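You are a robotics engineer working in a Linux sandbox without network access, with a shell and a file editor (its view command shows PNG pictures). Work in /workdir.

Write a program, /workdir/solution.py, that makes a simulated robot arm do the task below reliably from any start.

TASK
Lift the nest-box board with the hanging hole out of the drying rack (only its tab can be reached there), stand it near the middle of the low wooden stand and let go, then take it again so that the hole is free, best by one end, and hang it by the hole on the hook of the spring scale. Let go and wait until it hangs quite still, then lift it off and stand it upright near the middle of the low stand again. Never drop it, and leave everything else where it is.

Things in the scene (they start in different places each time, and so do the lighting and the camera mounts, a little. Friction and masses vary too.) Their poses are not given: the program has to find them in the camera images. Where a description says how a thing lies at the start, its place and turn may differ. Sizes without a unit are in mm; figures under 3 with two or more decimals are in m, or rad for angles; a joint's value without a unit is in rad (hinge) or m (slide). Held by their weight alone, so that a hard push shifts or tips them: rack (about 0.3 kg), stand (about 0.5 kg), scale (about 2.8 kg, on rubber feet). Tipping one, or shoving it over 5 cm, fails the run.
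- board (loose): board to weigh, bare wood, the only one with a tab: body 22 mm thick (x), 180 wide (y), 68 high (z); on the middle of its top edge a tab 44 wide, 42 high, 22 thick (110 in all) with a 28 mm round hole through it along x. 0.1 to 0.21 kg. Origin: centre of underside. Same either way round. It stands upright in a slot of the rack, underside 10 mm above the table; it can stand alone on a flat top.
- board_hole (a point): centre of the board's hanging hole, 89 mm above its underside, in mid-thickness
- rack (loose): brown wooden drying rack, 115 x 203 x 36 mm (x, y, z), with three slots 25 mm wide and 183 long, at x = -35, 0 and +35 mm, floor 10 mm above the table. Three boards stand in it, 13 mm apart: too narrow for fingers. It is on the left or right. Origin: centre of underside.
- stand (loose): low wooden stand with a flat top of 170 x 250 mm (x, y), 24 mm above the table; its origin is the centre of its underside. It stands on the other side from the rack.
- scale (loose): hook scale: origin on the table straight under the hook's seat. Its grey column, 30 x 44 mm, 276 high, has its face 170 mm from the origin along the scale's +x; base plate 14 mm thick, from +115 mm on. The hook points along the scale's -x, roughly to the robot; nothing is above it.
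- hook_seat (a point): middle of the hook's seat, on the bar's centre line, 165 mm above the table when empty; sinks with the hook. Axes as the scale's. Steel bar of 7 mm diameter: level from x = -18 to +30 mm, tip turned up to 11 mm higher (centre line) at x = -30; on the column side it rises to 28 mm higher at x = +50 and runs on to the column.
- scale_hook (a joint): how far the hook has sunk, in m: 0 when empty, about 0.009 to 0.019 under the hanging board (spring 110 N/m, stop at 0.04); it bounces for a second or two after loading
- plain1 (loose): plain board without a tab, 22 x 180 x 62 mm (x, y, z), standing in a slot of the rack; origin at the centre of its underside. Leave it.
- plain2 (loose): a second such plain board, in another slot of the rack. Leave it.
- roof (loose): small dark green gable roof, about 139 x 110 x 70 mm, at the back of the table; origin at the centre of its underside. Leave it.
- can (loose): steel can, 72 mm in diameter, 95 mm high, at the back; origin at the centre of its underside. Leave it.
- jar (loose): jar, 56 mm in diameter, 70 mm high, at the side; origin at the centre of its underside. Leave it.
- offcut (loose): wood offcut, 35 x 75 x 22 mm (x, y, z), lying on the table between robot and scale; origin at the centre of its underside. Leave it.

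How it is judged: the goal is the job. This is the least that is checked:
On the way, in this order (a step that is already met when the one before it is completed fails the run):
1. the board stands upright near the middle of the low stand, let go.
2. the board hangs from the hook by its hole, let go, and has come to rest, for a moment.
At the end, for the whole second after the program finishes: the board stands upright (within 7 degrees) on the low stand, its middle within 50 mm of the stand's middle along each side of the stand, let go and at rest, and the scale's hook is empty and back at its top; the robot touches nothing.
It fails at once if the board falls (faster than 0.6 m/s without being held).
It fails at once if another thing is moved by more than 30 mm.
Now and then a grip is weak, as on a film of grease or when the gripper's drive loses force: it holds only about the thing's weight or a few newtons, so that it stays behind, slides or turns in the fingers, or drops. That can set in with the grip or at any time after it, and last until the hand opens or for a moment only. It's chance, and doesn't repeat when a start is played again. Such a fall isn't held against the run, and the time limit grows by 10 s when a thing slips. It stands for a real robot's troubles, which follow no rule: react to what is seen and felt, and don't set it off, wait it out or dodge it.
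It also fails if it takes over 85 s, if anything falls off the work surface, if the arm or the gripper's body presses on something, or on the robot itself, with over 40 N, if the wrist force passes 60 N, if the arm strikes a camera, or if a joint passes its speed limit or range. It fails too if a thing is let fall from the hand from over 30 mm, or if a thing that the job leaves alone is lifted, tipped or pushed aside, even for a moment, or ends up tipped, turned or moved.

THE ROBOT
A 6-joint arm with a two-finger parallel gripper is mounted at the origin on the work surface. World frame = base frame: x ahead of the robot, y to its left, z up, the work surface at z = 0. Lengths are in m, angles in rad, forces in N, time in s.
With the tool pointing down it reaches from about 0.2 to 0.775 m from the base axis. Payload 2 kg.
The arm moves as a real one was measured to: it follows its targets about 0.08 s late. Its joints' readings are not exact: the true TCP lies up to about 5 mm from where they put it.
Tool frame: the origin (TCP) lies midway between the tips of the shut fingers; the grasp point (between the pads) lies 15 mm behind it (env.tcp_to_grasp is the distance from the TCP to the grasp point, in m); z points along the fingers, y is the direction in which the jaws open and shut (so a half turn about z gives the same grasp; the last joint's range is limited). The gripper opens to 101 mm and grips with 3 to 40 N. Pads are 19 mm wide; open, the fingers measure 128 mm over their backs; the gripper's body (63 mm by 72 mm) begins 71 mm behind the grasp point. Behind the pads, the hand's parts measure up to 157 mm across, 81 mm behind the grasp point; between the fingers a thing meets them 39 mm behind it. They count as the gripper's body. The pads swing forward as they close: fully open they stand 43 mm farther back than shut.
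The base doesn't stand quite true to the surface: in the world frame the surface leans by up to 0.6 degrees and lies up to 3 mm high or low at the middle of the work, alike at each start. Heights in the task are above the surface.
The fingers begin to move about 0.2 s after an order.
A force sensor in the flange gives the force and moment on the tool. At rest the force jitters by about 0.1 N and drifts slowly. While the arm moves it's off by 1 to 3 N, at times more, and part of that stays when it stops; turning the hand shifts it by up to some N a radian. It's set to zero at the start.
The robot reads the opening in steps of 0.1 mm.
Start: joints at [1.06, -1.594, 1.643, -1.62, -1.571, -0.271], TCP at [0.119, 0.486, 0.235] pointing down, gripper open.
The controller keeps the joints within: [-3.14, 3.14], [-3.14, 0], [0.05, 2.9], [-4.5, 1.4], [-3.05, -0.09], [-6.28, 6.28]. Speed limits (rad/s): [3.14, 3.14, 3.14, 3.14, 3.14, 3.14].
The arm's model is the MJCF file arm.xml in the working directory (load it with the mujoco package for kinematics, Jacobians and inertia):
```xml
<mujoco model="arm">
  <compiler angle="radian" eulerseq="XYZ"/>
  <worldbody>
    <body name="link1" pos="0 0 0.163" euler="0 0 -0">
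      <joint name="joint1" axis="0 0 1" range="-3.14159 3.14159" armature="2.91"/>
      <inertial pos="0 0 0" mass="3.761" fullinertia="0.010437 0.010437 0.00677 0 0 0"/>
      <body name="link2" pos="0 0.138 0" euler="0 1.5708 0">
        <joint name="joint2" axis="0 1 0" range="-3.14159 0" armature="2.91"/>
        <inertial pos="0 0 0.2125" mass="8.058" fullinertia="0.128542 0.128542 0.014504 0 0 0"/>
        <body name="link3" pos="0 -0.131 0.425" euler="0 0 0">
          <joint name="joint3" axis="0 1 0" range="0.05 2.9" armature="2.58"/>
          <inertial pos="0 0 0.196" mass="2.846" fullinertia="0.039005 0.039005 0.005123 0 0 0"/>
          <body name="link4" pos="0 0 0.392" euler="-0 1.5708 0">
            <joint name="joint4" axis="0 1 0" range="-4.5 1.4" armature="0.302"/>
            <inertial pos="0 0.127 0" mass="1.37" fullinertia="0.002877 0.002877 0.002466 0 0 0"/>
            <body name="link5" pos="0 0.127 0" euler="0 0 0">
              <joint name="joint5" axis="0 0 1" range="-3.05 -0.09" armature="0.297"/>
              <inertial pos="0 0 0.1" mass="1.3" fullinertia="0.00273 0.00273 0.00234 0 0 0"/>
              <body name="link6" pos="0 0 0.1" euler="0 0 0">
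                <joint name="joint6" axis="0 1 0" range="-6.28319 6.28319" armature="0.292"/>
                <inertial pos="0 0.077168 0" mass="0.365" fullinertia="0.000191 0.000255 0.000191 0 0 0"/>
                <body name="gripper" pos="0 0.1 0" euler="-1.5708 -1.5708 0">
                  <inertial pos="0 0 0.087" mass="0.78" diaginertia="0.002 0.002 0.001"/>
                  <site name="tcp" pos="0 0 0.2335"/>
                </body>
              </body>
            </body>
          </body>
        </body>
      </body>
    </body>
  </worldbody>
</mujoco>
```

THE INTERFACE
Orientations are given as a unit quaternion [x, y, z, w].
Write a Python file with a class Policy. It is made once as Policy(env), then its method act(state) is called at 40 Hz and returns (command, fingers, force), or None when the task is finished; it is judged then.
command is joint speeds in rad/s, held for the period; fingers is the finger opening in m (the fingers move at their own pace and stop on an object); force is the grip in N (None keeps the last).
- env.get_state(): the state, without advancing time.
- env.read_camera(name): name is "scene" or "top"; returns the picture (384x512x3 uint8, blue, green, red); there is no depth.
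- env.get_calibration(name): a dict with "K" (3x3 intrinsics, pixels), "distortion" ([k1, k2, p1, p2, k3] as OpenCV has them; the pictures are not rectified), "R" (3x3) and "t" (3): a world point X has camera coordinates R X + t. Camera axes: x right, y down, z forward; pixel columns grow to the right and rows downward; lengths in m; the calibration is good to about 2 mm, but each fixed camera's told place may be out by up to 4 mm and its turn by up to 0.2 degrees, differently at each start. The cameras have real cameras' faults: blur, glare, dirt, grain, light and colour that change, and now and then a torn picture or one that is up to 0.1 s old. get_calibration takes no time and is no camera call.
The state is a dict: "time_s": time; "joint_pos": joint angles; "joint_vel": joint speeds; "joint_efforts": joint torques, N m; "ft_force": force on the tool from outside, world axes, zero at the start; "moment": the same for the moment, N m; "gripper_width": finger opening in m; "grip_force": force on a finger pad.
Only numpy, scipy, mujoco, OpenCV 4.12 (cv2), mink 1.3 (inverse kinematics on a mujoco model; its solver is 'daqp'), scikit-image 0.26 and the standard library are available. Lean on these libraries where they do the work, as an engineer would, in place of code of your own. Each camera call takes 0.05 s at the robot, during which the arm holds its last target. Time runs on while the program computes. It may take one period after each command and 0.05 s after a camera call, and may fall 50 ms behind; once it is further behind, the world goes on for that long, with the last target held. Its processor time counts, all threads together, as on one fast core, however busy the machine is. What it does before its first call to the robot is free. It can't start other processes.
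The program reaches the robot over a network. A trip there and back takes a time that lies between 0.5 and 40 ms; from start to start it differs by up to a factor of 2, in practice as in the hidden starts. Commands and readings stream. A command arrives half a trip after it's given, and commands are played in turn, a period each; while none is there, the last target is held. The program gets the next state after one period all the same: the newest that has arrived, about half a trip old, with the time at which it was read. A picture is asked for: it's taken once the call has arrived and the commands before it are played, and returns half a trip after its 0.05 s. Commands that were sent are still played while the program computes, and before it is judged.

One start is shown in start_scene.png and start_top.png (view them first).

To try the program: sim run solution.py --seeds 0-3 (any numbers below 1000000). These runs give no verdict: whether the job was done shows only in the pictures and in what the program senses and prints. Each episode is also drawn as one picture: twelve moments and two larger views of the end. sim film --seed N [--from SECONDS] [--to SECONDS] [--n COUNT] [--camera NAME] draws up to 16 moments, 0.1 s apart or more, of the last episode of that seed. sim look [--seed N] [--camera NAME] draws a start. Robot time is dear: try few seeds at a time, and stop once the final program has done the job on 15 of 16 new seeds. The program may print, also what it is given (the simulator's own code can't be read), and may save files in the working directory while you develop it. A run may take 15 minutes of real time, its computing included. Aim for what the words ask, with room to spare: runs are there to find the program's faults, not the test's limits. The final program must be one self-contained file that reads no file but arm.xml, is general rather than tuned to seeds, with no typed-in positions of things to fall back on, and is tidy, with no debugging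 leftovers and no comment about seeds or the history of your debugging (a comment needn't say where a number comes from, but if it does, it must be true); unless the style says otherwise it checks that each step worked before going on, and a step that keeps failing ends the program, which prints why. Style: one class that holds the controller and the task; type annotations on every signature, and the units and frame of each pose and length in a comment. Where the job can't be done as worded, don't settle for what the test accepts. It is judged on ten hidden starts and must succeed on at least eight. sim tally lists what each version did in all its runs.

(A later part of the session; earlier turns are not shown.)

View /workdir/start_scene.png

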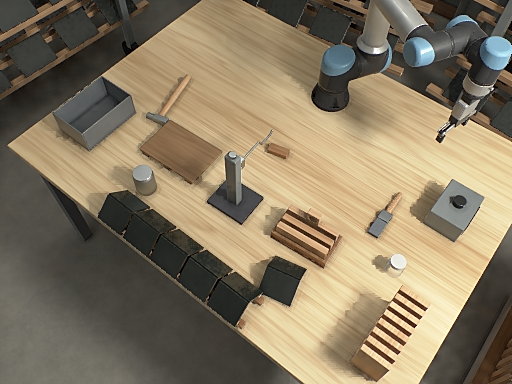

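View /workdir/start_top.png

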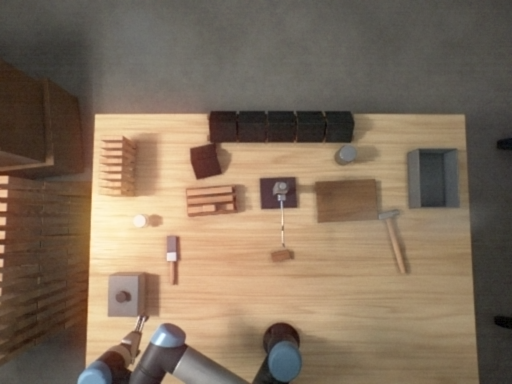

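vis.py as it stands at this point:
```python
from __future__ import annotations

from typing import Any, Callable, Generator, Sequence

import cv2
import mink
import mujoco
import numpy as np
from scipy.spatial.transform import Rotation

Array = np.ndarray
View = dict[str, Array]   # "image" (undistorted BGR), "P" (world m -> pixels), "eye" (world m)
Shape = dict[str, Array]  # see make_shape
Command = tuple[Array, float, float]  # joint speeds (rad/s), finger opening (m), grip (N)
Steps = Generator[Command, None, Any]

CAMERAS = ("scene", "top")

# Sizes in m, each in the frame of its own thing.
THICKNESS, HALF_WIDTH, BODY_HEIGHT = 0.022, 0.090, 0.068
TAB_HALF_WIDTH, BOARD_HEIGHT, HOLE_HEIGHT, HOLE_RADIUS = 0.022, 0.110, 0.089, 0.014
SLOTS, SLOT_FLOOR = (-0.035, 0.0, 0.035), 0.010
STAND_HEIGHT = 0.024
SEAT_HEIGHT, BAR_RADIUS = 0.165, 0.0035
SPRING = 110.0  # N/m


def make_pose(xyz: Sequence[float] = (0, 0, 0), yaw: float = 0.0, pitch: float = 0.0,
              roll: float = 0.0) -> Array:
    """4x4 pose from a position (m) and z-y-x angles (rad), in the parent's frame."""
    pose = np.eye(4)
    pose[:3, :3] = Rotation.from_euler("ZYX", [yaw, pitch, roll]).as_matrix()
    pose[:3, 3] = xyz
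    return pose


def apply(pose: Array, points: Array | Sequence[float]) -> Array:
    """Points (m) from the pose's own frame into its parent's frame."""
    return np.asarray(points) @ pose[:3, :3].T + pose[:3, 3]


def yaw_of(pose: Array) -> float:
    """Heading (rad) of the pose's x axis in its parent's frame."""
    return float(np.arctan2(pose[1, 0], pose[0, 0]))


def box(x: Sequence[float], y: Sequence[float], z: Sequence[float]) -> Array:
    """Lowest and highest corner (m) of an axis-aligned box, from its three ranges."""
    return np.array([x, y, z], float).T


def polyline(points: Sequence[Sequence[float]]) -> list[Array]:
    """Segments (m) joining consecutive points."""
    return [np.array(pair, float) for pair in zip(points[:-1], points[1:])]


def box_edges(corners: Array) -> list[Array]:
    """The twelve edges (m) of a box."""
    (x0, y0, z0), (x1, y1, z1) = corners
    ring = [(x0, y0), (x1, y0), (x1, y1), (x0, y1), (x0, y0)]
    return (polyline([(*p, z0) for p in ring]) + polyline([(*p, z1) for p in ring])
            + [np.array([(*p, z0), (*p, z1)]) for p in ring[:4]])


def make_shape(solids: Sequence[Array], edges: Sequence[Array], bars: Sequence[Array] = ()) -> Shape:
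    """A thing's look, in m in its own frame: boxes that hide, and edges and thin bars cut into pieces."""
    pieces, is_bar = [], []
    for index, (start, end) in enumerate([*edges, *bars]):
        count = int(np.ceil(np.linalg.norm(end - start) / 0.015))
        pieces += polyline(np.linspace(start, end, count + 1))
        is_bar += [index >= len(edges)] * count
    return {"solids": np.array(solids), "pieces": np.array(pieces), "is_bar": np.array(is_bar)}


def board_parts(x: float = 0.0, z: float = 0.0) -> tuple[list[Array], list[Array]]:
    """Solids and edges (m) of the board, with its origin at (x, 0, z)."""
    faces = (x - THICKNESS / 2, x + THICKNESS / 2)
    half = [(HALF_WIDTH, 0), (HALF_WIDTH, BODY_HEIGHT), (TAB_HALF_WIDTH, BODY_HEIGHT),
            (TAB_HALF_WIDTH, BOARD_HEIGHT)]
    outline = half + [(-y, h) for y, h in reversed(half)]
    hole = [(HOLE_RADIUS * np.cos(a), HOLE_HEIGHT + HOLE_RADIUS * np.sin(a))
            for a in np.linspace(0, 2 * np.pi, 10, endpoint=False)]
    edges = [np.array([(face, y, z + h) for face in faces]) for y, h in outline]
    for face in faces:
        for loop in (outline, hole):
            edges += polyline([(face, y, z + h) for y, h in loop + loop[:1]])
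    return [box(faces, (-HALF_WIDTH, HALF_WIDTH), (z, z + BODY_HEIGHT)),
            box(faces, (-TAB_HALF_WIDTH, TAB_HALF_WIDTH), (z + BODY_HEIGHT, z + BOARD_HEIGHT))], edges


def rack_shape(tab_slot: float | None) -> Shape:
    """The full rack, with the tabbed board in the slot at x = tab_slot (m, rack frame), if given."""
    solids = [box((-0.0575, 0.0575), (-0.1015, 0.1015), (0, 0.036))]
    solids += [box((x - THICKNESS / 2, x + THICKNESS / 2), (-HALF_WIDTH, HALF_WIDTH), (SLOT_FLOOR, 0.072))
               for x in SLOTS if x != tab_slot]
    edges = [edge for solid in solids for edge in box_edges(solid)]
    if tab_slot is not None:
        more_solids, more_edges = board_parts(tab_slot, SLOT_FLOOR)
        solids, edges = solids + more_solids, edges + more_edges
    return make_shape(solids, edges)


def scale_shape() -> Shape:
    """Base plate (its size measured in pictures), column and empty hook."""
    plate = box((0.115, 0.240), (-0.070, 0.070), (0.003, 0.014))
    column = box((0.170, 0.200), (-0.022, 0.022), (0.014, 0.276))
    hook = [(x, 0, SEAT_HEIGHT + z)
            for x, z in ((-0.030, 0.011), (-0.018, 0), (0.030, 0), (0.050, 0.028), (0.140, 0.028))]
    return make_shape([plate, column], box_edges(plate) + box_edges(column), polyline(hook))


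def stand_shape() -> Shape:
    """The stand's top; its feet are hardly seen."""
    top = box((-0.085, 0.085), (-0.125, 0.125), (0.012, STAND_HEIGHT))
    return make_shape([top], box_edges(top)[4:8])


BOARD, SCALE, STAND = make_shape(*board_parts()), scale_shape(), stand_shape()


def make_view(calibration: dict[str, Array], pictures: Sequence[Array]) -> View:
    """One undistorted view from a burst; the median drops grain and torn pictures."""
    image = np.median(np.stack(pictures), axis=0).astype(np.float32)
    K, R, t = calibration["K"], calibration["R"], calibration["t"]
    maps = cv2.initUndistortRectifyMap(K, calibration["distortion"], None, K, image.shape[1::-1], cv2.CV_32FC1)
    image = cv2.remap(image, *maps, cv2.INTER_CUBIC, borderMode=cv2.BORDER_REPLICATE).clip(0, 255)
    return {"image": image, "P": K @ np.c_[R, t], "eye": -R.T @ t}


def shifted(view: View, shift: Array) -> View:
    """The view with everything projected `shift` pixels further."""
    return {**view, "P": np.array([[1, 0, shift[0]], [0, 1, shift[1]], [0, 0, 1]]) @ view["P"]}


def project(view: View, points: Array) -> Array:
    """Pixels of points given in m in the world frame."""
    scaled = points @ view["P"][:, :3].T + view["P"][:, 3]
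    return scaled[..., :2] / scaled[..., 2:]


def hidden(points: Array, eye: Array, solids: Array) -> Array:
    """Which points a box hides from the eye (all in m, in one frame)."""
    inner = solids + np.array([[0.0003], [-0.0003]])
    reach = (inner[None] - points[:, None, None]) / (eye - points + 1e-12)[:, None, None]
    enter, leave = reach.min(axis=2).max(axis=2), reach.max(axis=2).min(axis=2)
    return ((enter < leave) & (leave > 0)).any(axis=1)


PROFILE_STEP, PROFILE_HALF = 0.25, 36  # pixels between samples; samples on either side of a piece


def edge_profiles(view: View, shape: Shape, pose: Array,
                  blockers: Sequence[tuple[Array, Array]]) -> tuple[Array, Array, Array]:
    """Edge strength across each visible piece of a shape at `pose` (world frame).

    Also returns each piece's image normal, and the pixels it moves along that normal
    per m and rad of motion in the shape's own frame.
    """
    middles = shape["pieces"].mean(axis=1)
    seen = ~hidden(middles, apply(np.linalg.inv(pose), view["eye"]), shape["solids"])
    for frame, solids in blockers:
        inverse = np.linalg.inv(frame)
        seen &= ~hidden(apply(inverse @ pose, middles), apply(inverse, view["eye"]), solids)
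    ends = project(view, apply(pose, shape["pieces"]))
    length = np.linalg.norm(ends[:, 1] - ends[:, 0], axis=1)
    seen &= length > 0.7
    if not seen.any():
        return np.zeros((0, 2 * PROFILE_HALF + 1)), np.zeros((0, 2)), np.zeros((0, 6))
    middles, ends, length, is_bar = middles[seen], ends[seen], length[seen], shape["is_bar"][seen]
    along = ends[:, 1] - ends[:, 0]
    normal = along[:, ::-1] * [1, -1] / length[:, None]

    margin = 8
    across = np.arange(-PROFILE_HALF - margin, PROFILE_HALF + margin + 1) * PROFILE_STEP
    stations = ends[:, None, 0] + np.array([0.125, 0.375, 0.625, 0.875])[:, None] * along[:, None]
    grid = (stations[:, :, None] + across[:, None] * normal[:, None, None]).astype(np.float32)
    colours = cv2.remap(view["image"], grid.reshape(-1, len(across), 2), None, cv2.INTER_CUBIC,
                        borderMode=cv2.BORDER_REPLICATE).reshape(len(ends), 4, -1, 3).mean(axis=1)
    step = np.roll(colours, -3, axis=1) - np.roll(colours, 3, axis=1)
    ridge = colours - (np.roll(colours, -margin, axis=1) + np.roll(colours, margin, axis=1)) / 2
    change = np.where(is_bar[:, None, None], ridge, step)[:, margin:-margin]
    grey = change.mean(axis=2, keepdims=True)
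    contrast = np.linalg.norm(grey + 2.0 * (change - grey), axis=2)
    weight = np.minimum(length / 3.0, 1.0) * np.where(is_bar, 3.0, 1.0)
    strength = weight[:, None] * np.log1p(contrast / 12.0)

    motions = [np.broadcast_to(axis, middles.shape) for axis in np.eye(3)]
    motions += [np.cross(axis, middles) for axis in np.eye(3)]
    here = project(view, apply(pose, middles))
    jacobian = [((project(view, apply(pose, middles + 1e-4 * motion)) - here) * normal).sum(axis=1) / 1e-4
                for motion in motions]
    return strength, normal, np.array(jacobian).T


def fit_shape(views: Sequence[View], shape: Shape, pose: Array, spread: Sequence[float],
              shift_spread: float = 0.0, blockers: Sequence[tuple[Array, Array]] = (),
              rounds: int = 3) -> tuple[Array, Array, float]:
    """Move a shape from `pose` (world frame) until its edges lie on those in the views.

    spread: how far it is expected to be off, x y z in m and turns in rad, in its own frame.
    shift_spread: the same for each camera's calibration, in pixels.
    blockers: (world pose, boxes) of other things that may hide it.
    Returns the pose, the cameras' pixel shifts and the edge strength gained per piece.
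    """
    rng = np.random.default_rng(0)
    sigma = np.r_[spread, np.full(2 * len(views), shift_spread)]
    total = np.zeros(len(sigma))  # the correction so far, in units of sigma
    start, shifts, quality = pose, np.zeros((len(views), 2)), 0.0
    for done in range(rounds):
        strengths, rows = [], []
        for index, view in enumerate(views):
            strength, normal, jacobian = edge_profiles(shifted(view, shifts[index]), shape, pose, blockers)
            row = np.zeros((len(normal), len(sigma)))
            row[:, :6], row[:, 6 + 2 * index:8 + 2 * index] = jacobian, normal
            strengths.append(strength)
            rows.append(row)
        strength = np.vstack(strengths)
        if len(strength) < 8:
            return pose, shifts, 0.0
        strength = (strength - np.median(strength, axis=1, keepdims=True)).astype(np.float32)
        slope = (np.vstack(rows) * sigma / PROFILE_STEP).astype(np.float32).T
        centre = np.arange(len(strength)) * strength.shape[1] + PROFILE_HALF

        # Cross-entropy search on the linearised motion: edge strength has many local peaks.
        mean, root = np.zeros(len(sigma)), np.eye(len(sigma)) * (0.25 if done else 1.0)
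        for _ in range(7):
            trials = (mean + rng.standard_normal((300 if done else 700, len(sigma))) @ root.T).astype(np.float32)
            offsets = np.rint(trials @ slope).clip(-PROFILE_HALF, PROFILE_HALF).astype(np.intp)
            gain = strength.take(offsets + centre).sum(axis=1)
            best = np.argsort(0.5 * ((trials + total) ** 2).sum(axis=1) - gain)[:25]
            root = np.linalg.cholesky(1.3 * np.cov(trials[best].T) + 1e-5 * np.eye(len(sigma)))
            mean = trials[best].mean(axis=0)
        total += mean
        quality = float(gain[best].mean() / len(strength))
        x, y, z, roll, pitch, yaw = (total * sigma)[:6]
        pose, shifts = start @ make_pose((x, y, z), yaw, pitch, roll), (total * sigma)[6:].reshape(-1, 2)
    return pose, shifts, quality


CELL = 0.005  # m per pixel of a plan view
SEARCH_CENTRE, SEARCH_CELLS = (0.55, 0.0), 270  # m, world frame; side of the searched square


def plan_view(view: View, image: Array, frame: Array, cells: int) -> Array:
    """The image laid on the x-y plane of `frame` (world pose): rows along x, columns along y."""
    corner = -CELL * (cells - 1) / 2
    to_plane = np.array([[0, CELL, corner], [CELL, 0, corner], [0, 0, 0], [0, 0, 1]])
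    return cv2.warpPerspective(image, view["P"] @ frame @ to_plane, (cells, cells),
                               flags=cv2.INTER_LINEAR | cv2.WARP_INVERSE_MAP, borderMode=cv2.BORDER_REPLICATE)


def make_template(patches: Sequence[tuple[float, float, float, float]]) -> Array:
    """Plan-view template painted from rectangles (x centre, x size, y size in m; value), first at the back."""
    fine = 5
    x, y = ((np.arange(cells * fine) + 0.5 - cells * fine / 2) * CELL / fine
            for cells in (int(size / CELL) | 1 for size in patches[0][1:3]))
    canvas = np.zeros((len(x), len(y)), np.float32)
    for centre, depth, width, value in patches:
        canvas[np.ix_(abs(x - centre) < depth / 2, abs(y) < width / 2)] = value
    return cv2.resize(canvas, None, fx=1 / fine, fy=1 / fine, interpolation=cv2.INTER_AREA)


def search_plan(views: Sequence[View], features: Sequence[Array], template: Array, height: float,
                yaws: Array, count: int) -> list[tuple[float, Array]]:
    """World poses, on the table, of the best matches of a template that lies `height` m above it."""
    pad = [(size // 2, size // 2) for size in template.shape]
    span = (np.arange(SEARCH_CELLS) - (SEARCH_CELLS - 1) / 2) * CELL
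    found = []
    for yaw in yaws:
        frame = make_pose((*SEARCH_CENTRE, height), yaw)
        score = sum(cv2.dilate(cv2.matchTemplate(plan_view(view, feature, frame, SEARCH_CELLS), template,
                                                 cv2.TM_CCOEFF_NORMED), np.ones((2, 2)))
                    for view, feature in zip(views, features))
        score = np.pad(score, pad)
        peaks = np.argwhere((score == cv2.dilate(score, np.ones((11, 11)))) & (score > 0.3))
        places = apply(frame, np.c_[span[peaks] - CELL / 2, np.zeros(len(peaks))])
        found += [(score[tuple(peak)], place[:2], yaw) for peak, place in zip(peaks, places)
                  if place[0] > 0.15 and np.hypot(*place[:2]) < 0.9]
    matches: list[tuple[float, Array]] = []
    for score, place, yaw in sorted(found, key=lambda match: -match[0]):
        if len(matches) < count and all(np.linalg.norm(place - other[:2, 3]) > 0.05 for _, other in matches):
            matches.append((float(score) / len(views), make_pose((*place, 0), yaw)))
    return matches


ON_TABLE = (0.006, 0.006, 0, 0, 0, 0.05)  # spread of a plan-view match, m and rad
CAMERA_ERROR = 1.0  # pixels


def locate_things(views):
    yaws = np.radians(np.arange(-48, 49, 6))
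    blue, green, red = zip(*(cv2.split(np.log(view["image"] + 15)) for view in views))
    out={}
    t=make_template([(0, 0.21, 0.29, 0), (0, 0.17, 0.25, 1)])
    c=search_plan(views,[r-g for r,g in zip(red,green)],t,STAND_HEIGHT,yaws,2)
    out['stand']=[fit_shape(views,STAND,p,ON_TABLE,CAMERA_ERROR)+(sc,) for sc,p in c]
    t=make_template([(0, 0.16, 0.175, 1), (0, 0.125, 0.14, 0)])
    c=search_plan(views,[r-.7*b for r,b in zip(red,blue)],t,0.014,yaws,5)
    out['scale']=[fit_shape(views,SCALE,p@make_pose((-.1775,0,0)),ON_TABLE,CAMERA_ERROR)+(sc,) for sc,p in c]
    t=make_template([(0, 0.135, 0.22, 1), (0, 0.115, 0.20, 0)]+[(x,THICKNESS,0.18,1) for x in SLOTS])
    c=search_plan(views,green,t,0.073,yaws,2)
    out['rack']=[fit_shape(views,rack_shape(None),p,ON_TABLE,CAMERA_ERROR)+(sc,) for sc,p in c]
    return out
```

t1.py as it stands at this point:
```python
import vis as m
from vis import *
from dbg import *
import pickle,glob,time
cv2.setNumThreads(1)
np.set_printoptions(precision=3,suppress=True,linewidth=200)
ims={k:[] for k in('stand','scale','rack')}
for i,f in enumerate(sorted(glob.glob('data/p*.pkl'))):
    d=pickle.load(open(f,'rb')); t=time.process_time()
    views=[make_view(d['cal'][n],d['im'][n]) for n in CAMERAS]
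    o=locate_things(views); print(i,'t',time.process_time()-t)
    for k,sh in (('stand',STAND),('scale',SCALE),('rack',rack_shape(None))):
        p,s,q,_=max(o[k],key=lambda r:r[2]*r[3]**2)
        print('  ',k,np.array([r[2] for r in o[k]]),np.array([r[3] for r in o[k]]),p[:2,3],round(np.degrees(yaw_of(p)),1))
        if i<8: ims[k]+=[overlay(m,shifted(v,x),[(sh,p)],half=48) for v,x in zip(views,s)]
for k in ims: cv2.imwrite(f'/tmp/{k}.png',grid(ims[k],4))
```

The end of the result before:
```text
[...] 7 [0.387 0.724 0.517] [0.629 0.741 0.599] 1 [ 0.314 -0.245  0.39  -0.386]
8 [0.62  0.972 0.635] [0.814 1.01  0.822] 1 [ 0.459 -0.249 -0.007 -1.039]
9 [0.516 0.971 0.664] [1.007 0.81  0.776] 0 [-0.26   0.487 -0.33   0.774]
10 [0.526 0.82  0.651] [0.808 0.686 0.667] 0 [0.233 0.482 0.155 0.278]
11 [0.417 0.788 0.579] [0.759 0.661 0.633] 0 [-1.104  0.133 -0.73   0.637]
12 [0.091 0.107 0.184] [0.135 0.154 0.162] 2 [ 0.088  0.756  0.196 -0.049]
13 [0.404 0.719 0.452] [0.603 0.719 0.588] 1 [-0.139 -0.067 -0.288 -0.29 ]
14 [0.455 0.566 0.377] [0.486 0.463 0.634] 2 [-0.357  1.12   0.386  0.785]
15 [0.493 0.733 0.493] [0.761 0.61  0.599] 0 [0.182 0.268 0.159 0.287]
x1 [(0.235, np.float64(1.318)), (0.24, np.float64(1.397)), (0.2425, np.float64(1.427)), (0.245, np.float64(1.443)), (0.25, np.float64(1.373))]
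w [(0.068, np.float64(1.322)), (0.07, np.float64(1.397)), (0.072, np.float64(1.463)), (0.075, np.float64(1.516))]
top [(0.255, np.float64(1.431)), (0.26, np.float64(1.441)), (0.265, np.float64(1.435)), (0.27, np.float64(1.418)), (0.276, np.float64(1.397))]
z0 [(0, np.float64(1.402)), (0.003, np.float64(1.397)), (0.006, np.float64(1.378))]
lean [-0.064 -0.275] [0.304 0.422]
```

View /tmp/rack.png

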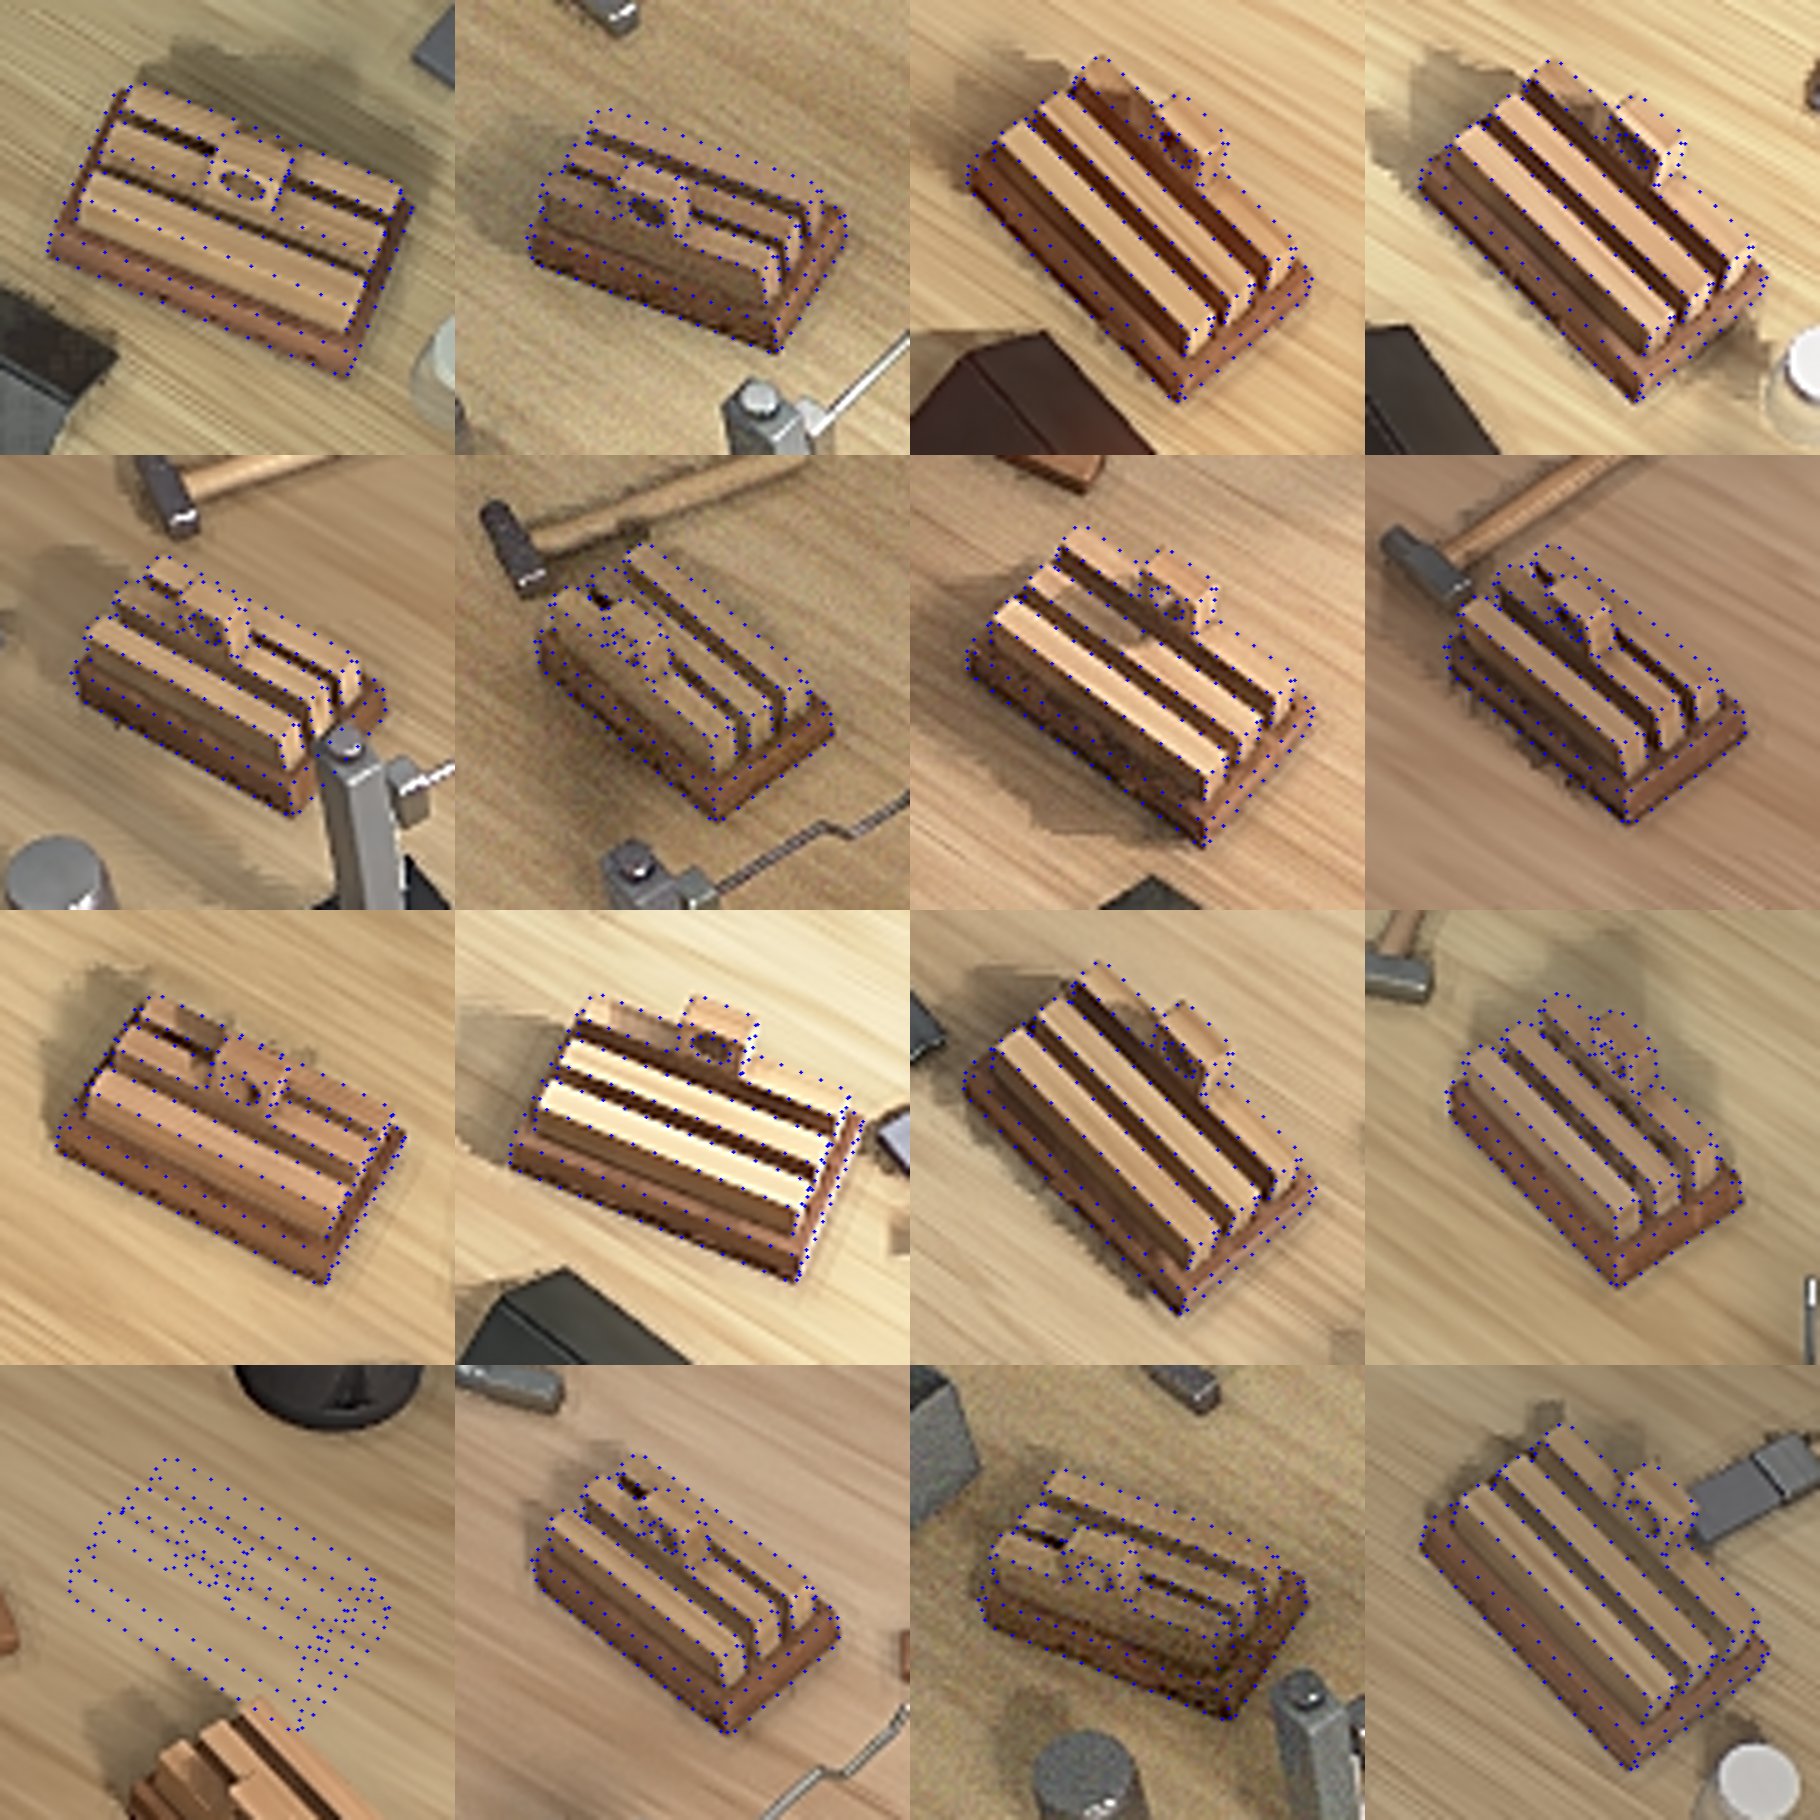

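```bash
cd /workdir; python - <<'E'
s=open('vis.py').read()
s=s[:s.index('def locate_things')]
s=s.replace('box((0.115, 0.240), (-0.070, 0.070), (0.003, 0.014))','box((0.115, 0.245), (-0.075, 0.075), (0.002, 0.014))').replace('(0.014, 0.276))','(0.014, 0.262))')
s=s.replace("Base plate (its size measured in pictures), column and empty hook.","Base plate, column without its knob (both measured in pictures) and empty hook.")
s=s.replace('''        score = sum(cv2.dilate(cv2.matchTemplate(plan_view(view, feature, frame, SEARCH_CELLS), template,
                                                 cv2.TM_CCOEFF_NORMED), np.ones((2, 2)))
                    for view, feature in zip(views, features))
''','''        score = sum(cv2.dilate(cv2.matchTemplate(plan_view(view, feature, frame, SEARCH_CELLS) + floor,
                                                 template, cv2.TM_CCOEFF_NORMED), np.ones((2, 2)))
                    for view, feature in zip(views, features))
''').replace('''    found = []
    for yaw in yaws:''','''    # A faint chequer puts a floor under the variance, so that bare table can't match well.
    floor = (np.indices((SEARCH_CELLS, SEARCH_CELLS)).sum(axis=0) % 2 * 0.08).astype(np.float32)
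    found = []
    for yaw in yaws:''')
s+='''def locate_fixtures(views: Sequence[View]) -> dict[str, tuple[Array, Array, float]]:
    """fit_shape's result for the scale, the stand, the rack and the board in it."""
    yaws = np.radians(np.arange(-48, 49, 6))
    blue, green, red = zip(*(cv2.split(np.log(view["image"] + 15)) for view in views))

    def best(shape: Shape, matches: list[tuple[float, Array]], offsets: Sequence[float]) -> tuple[Array, Array, float]:
        """The best fit at the matches, each moved by the offsets (m) along its own x."""
        fits = [(score, fit_shape(views, shape, pose @ make_pose((x, 0, 0)), ON_TABLE, CAMERA_ERROR, rounds=2))
                for score, pose in matches for x in offsets]
        if not fits:
            return np.eye(4), np.zeros((len(views), 2)), 0.0
        return max(fits, key=lambda entry: entry[0] * entry[1][2])[1]

    grey_plate = make_template([(0, 0.165, 0.185, 1), (0, 0.130, 0.150, 0)])
    red_top = make_template([(0, 0.210, 0.290, 0), (0, 0.170, 0.250, 1)])
    stripes = make_template([(0, 0.135, 0.220, 1), (0, 0.115, 0.200, 0)] + [(x, THICKNESS, 0.180, 1) for x in SLOTS])
    scale = best(SCALE, search_plan(views, [r - 0.7 * b for r, b in zip(red, blue)], grey_plate, 0.014, yaws, 5),
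                 [-0.180])
    stand = best(STAND, search_plan(views, [r - g for r, g in zip(red, green)], red_top, STAND_HEIGHT, yaws, 1), [0])
    # A match of the stripes may be one slot off.
    rack = best(rack_shape(None), search_plan(views, green, stripes, 0.073, yaws, 3), SLOTS)
    fits = {slot: fit_shape(views, rack_shape(slot), rack[0], NEARLY, CAMERA_ERROR) for slot in SLOTS}
    slot = max(fits, key=lambda x: fits[x][2])
    rack = fits[slot]
    return {"scale": fit_shape(views, SCALE, scale[0], NEARLY, CAMERA_ERROR), "stand": stand, "rack": rack,
            "board": (rack[0] @ make_pose((slot, 0, SLOT_FLOOR)), *rack[1:])}

'''
s=s.replace("CAMERA_ERROR = 1.0","NEARLY = (0.003, 0.003, 0, 0, 0, 0.02)\nCAMERA_ERROR = 1.0")
open('vis.py','w').write(s)
E
cat > t1.py <<'E'
import vis as m
from vis import *
import pickle,glob,time
cv2.setNumThreads(1)
np.set_printoptions(precision=3,suppress=True,linewidth=200)
for i,f in enumerate(sorted(glob.glob('data/p*.pkl'))):
    d=pickle.load(open(f,'rb')); t=time.process_time()
    views=[make_view(d['cal'][n],d['im'][n][:3]) for n in CAMERAS]
    o=locate_fixtures(views); print(i,'t %.2f'%(time.process_time()-t),*[f'{k} {p[:2,3]} {np.degrees(yaw_of(p)):.1f} q{q:.2f}' for k,(p,s,q) in o.items()])
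E
OMP_NUM_THREADS=1 python t1.py
cat > ctl0.py <<'E'

PERIOD=0.025
DOWN=np.array([[0,1,0,0],[1,0,0,0],[0,0,-1,0],[0,0,0,1.]])
class Policy:
    def __init__(self, env):
        self.env=env
        self.model=mujoco.MjModel.from_xml_path("arm.xml")
        self.config=mink.Configuration(self.model)
        self.reach=mink.FrameTask("tcp","site",position_cost=1.0,orientation_cost=0.3)
        self.limits=[mink.ConfigurationLimit(self.model),mink.VelocityLimit(self.model,{f"joint{i}":2.5 for i in range(1,7)})]
        self.opening,self.grip=0.101,10.0
        self.steps=self.job(); self.hist=[]
    def act(self,state):
        self.state=state; self.hist.append(state)
        return next(self.steps,None)
    def note(self,text): print(f"{self.state['time_s']:.2f} {text}")
    def hand(self): return self.config.get_transform_frame_to_world("tcp","site").as_matrix()
    def step_to(self,pose):
        self.reach.set_target(mink.SE3.from_matrix(pose))
        v=mink.solve_ik(self.config,[self.reach],PERIOD,"daqp",damping=1e-6,limits=self.limits)
        self.config.integrate_inplace(v,PERIOD)
        return v,self.opening,self.grip
    def wait(self,t):
        for _ in range(round(t/PERIOD)): yield np.zeros(6),self.opening,self.grip
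    def wrench(self,n=6): return np.mean([np.r_[s['ft_force'],s['moment']] for s in self.hist[-n:]],0)
    def move(self,*goals,speed=0.35):
        poses=[self.hand(),*goals]
        rot=Rotation.from_matrix([p[:3,:3] for p in poses]); pos=np.array([p[:3,3] for p in poses])
        length=np.maximum(np.linalg.norm(np.diff(pos,axis=0),axis=1),0.25*(rot[1:]*rot[:-1].inv()).magnitude())+1e-6
        knots=np.r_[0,np.cumsum(length)]/speed
        t=np.minimum(np.arange(0,knots[-1]+PERIOD,PERIOD),knots[-1])
        rv=(rot*rot[0].inv()).as_rotvec()
        path=np.array([np.interp(t,knots,c) for c in np.c_[pos,rv].T]).T
        n=int((0.25+speed)/PERIOD); w=np.hanning(n+2)[1:-1]; w/=w.sum()
        path=np.array([np.convolve(np.pad(c,n-1,mode='edge'),w,'valid') for c in path.T]).T
        for p in path:
            T=np.eye(4); T[:3,3]=p[:3]; T[:3,:3]=(Rotation.from_rotvec(p[3:])*rot[0]).as_matrix()
            yield self.step_to(T)
    def look(self,n=3):
        return [make_view(self.env.get_calibration(c),[self.env.read_camera(c) for _ in range(n)]) for c in CAMERAS]
    def close(self):
        yield from self.wait(.3)
        zero=self.wrench(); self.opening,self.grip=0.0,5.0; T=self.hand(); axis=T[:3,1]; T0=T.copy()
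        self.note('close')
        for i in range(100):
            if i==65: self.grip=40.
            f=(self.wrench(2)-zero)[:3]@axis
            T[:3,3]+=axis*np.clip(0.003*np.sign(f)*max(abs(f)-.4,0),-.01,.01)*PERIOD
            yield self.step_to(T)
        self.note(f"closed {self.state['gripper_width']} moved {(T-T0)[:3,3]}")
    def lower(self):
        T=self.hand(); self.note('lower')
        yield from self.wait(.3)
        zero=self.wrench()
        for i in range(150):
            T[2,3]-=0.008*PERIOD
            yield self.step_to(T)
            if (self.wrench(2)-zero)[2]>4: break
        self.note(f'touch {T[:3,3]}')
        yield from self.wait(.4)
    def job(self):
        self.config.update(self.state['joint_pos'])
        up=lambda z,T: make_pose((0,0,z))@T
        o=locate_fixtures(self.look()); self.o=o
        stand,scale,board=o['stand'][0],o['scale'][0],o['board'][0]
        self.note(f"{self.hand()}")
        yield from self.wait(.1)
        tab=make_pose((0,0.008,0.077))@DOWN; end=make_pose((0,-0.065,0.028))@DOWN
        self.opening=0.055
        yield from self.move(up(.15,board@tab),up(.045,board@tab),speed=.4)
        yield from self.move(board@tab,speed=.08)
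        yield from self.close()
        yield from self.move(up(.09,self.hand()),speed=.1)
        yield from self.wait(.5); self.note('lifted')
        spot=up(STAND_HEIGHT,stand)
        yield from self.move(make_pose((.31,np.sign(board[1,3])*.16,.1))@tab,make_pose((.31,-np.sign(board[1,3])*.16,.1))@tab,up(.07,spot@tab),up(.012,spot@tab))
        yield from self.lower()
        board=self.hand()@np.linalg.inv(tab)
        self.opening=0.055; yield from self.wait(.8)
        yield from self.move(up(.05,board@tab),up(.11,board@end),speed=.2)
        yield from self.wait(.2); self.tag=('stand',board); self.look()
        yield from self.move(board@end,speed=.12)
        yield from self.close()
        yield from self.move(up(.02,self.hand()),speed=.05)
        yield from self.wait(.5); self.note('lifted')
        hole=lambda x,z: scale@make_pose((x,0,SEAT_HEIGHT+z-HOLE_HEIGHT))@end
        yield from self.move(up(.06,board@end),make_pose((scale[0,3]-.15,board[1,3]*.8,.085))@end,hole(-.14,.009),hole(-.065,.009))
        yield from self.wait(.4); self.tag=('front',self.hand()@np.linalg.inv(end)); self.look()
        yield from self.wait(.1)
E
cat > wrap.py <<'E'

import pickle as _p, time as _t
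_Base=Policy
class _Env:
    def __init__(s,e,o): s.e=e; s.o=o; s.tcp_to_grasp=e.tcp_to_grasp
    def __getattr__(s,k): return getattr(s.e,k)
class Policy(_Base):
    def __init__(s,env):
        s.L=dict(st=[],cmd=[],looks=[],notes=[]); super().__init__(env); s.tag=None
    def look(s,*a,**k):
        v=super().look(*a,**k)
        s.L['looks'].append(dict(t=s.state['time_s'],tag=s.tag,hand=s.hand(),views=[{**x,'image':x['image'].round().astype(np.uint8)} for x in v])); s.tag=None
        return v
    def note(s,t):
        s.L['notes'].append((s.state['time_s'],t)); super().note(t)
    def act(s,st):
        try: c=super().act(st)
        except Exception:
            s.dump(); raise
        s.L['st'].append(st); s.L['cmd'].append((c,s.config.q.copy()))
        if c is None: s.dump()
        return c
    def dump(s):
        s.L['o']=getattr(s,'o',None)
        name=f'data/r{_t.time_ns()}.pkl'; _p.dump(s.L,open(name,'wb')); print(name)
E
cat vis.py ctl0.py wrap.py > dev.py; sim run dev.py --seeds 0-3
```

```text
0 t 0.66 scale [0.492 0.073] 19.0 q1.64 stand [ 0.5  -0.22] 12.0 q0.86 rack [0.529 0.373] 10.7 q0.86 board [0.529 0.373] 10.7 q0.86
1 t 0.65 scale [ 0.492 -0.014] -1.7 q1.62 stand [0.457 0.243] 2.1 q1.13 rack [ 0.477 -0.28 ] 13.2 q0.78 board [ 0.511 -0.272] 13.2 q0.78
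2 t 0.63 scale [0.536 0.002] -6.4 q1.56 stand [ 0.607 -0.24 ] -15.2 q0.83 rack [0.586 0.293] -14.0 q0.91 board [0.552 0.301] -14.0 q0.91
3 t 0.64 scale [0.452 0.008] 12.7 q1.71 stand [ 0.498 -0.213] -10.9 q0.93 rack [0.522 0.357] -14.1 q0.87 board [0.488 0.366] -14.1 q0.87
4 t 0.65 scale [ 0.435 -0.054] -17.9 q1.82 stand [0.485 0.19 ] -11.6 q1.09 rack [ 0.486 -0.358] 3.0 q0.78 board [ 0.486 -0.358] 3.0 q0.78
5 t 0.67 scale [ 0.503 -0.058] -13.0 q1.46 stand [0.477 0.265] -15.7 q1.05 rack [ 0.425 -0.317] -7.4 q0.68 board [ 0.459 -0.322] -7.4 q0.68
6 t 0.62 scale [ 0.546 -0.056] -6.6 q1.47 stand [ 0.604 -0.366] -5.3 q0.70 rack [0.573 0.171] -3.9 q0.90 board [0.539 0.173] -3.9 q0.90
7 t 0.66 scale [0.522 0.041] 15.2 q1.62 stand [0.448 0.218] 10.9 q1.11 rack [ 0.428 -0.338] -9.3 q0.75 board [ 0.428 -0.338] -9.3 q0.75
8 t 0.63 scale [0.552 0.009] -5.7 q1.67 stand [ 0.441 -0.272] -14.6 q1.03 rack [0.403 0.283] 6.1 q1.01 board [0.403 0.283] 6.1 q1.01
9 t 0.63 scale [0.436 0.003] -11.0 q1.81 stand [ 0.563 -0.351] -4.7 q0.87 rack [0.526 0.245] 9.9 q1.01 board [0.492 0.239] 9.9 q1.01
10 t 0.62 scale [0.481 0.154] -16.8 q1.76 stand [ 0.57  -0.229] 11.4 q0.93 rack [0.602 0.334] -12.1 q0.81 board [0.568 0.341] -12.1 q0.81
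11 t 0.63 scale [0.573 0.062] 38.0 q1.58 stand [0.468 0.38 ] -12.7 q0.79 rack [ 0.474 -0.219] -11.0 q0.76 board [ 0.439 -0.212] -11.0 q0.76
12 t 0.66 scale [ 0.462 -0.126] 7.5 q1.55 stand [ 0.411 -0.301] -12.5 q0.93 rack [0.408 0.233] -15.9 q0.96 board [0.442 0.224] -15.9 q0.96
13 t 0.69 scale [0.573 0.038] -7.1 q1.43 stand [0.518 0.34 ] -17.2 q0.92 rack [ 0.464 -0.214] -8.1 q0.72 board [ 0.464 -0.214] -8.1 q0.72
14 t 0.66 scale [ 0.5   -0.019] -12.9 q1.57 stand [0.578 0.207] 7.7 q1.10 rack [ 0.566 -0.34 ] 12.8 q0.63 board [ 0.6   -0.332] 12.8 q0.63
15 t 0.63 scale [0.523 0.01 ] -7.6 q1.43 stand [ 0.455 -0.209] -5.0 q0.88 rack [0.46  0.387] -15.8 q0.76 board [0.427 0.397] -15.8 q0.76
seed 0: ran (26.04 s, 0.65 s of it while the program computed)
  peaks (forces smoothed over 0.04 s; joint_speed as a share of its limit): {'wrist_N': 11.29, 'joint_speed': 0.47}
  printed:
    0.00 [[ 2.37485676e-01  9.71391041e-01 -8.94621041e-07  1.18745808e-01]
     [ 9.71391041e-01 -2.37485676e-01 -1.63392580e-05  4.85677731e-01]
     [-1.60842685e-05  3.01131285e-06 -1.00000000e+00  2.34982715e-01]
     [ 0.00000000e+00  0.00000000e+00  0.00000000e+00  1.00000000e+00]]
    5.40 close
    7.90 closed 0.020988 moved [ 1.18643602e-03  2.79787013e-04 -2.90920066e-13]
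    9.65 lifted
    12.45 lower
    13.78 touch [0.45637299 0.25247266 0.1048    ]
    18.24 close
    20.74 closed 0.0212 moved [-3.71520050e-05 -1.38382743e-06  4.14980550e-13]
    21.94 lifted
    data/r1799224379414838604.pkl
seed 1: ran (28.14 s, 0.61 s of it while the program computed)
  peaks (forces smoothed over 0.04 s; joint_speed as a share of its limit): {'wrist_N': 1.76, 'joint_speed': 0.38}
  printed:
    0.00 [[ 2.37497332e-01  9.71388191e-01  4.97526116e-06  1.18741097e-01]
     [ 9.71388191e-01 -2.37497332e-01 -5.87285555e-06  4.85692966e-01]
     [-4.52321127e-06  6.22769747e-06 -1.00000000e+00  2.34984150e-01]
     [ 0.00000000e+00  0.00000000e+00  0.00000000e+00  1.00000000e+00]]
    4.29 close
    6.79 closed 0.021942 moved [ 1.41683740e-03  2.67604777e-04 -5.49810197e-13]
    8.54 lifted
    11.64 lower
    15.69 touch [ 0.49936393 -0.21087998  0.083     ]
    20.16 close
    22.66 closed -0.0 moved [0. 0. 0.]
    23.86 lifted
    data/r1799224386036220929.pkl
seed 2: ran (27.07 s, 0.61 s of it while the program computed)
  peaks (forces smoothed over 0.04 s; joint_speed as a share of its limit): {'wrist_N': 7.9, 'joint_speed': 0.38}
  printed:
    0.00 [[ 2.37508989e-01  9.71385341e-01  3.70314174e-06  1.18734730e-01]
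     [ 9.71385340e-01 -2.37508989e-01 -3.26755229e-05  4.85685249e-01]
     [-3.08609945e-05  1.13579080e-05 -9.99999999e-01  2.34977052e-01]
     [ 0.00000000e+00  0.00000000e+00  0.00000000e+00  1.00000000e+00]]
    4.42 close
    6.92 closed 0.021094 moved [ 1.36953636e-04 -3.40043312e-05 -4.52693438e-14]
    8.68 lifted
    12.03 lower
    14.50 touch [ 0.60977943 -0.23189786  0.0956    ]
    18.98 close
    21.48 closed 0.0212 moved [-5.00412981e-05  1.35659166e-05  6.39641118e-13]
    22.68 lifted
    data/r1799224380201999897.pkl
seed 3: ran (26.32 s, 0.66 s of it while the program computed)
  peaks (forces smoothed over 0.04 s; joint_speed as a share of its limit): {'wrist_N': 9.73, 'joint_speed': 0.48}
  printed:
    0.00 [[ 2.37497332e-01  9.71388191e-01 -1.59578435e-05  1.18731736e-01]
     [ 9.71388191e-01 -2.37497332e-01  5.86618738e-06  4.85692637e-01]
     [ 1.90839988e-06 -1.68944646e-05 -1.00000000e+00  2.34988731e-01]
     [ 0.00000000e+00  0.00000000e+00  0.00000000e+00  1.00000000e+00]]
    5.55 close
    8.05 closed 0.021094 moved [ 4.08531661e-04  2.25257271e-05 -1.04624642e-13]
    9.80 lifted
    12.72 lower
    14.03 touch [0.48637744 0.19765938 0.105     ]
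    18.48 close
    20.98 closed 0.0212 moved [-1.53540276e-04  3.15243349e-05  1.70246456e-12]
    22.18 lifted
    data/r1799224380225626366.pkl
seed 0 drawn, picture: /workdir/pics/film_20_0.png
seed 1 drawn, picture: /workdir/pics/film_20_1.png
seed 2 drawn, picture: /workdir/pics/film_20_2.png
seed 3 drawn, picture: /workdir/pics/film_20_3.png
4 run
```

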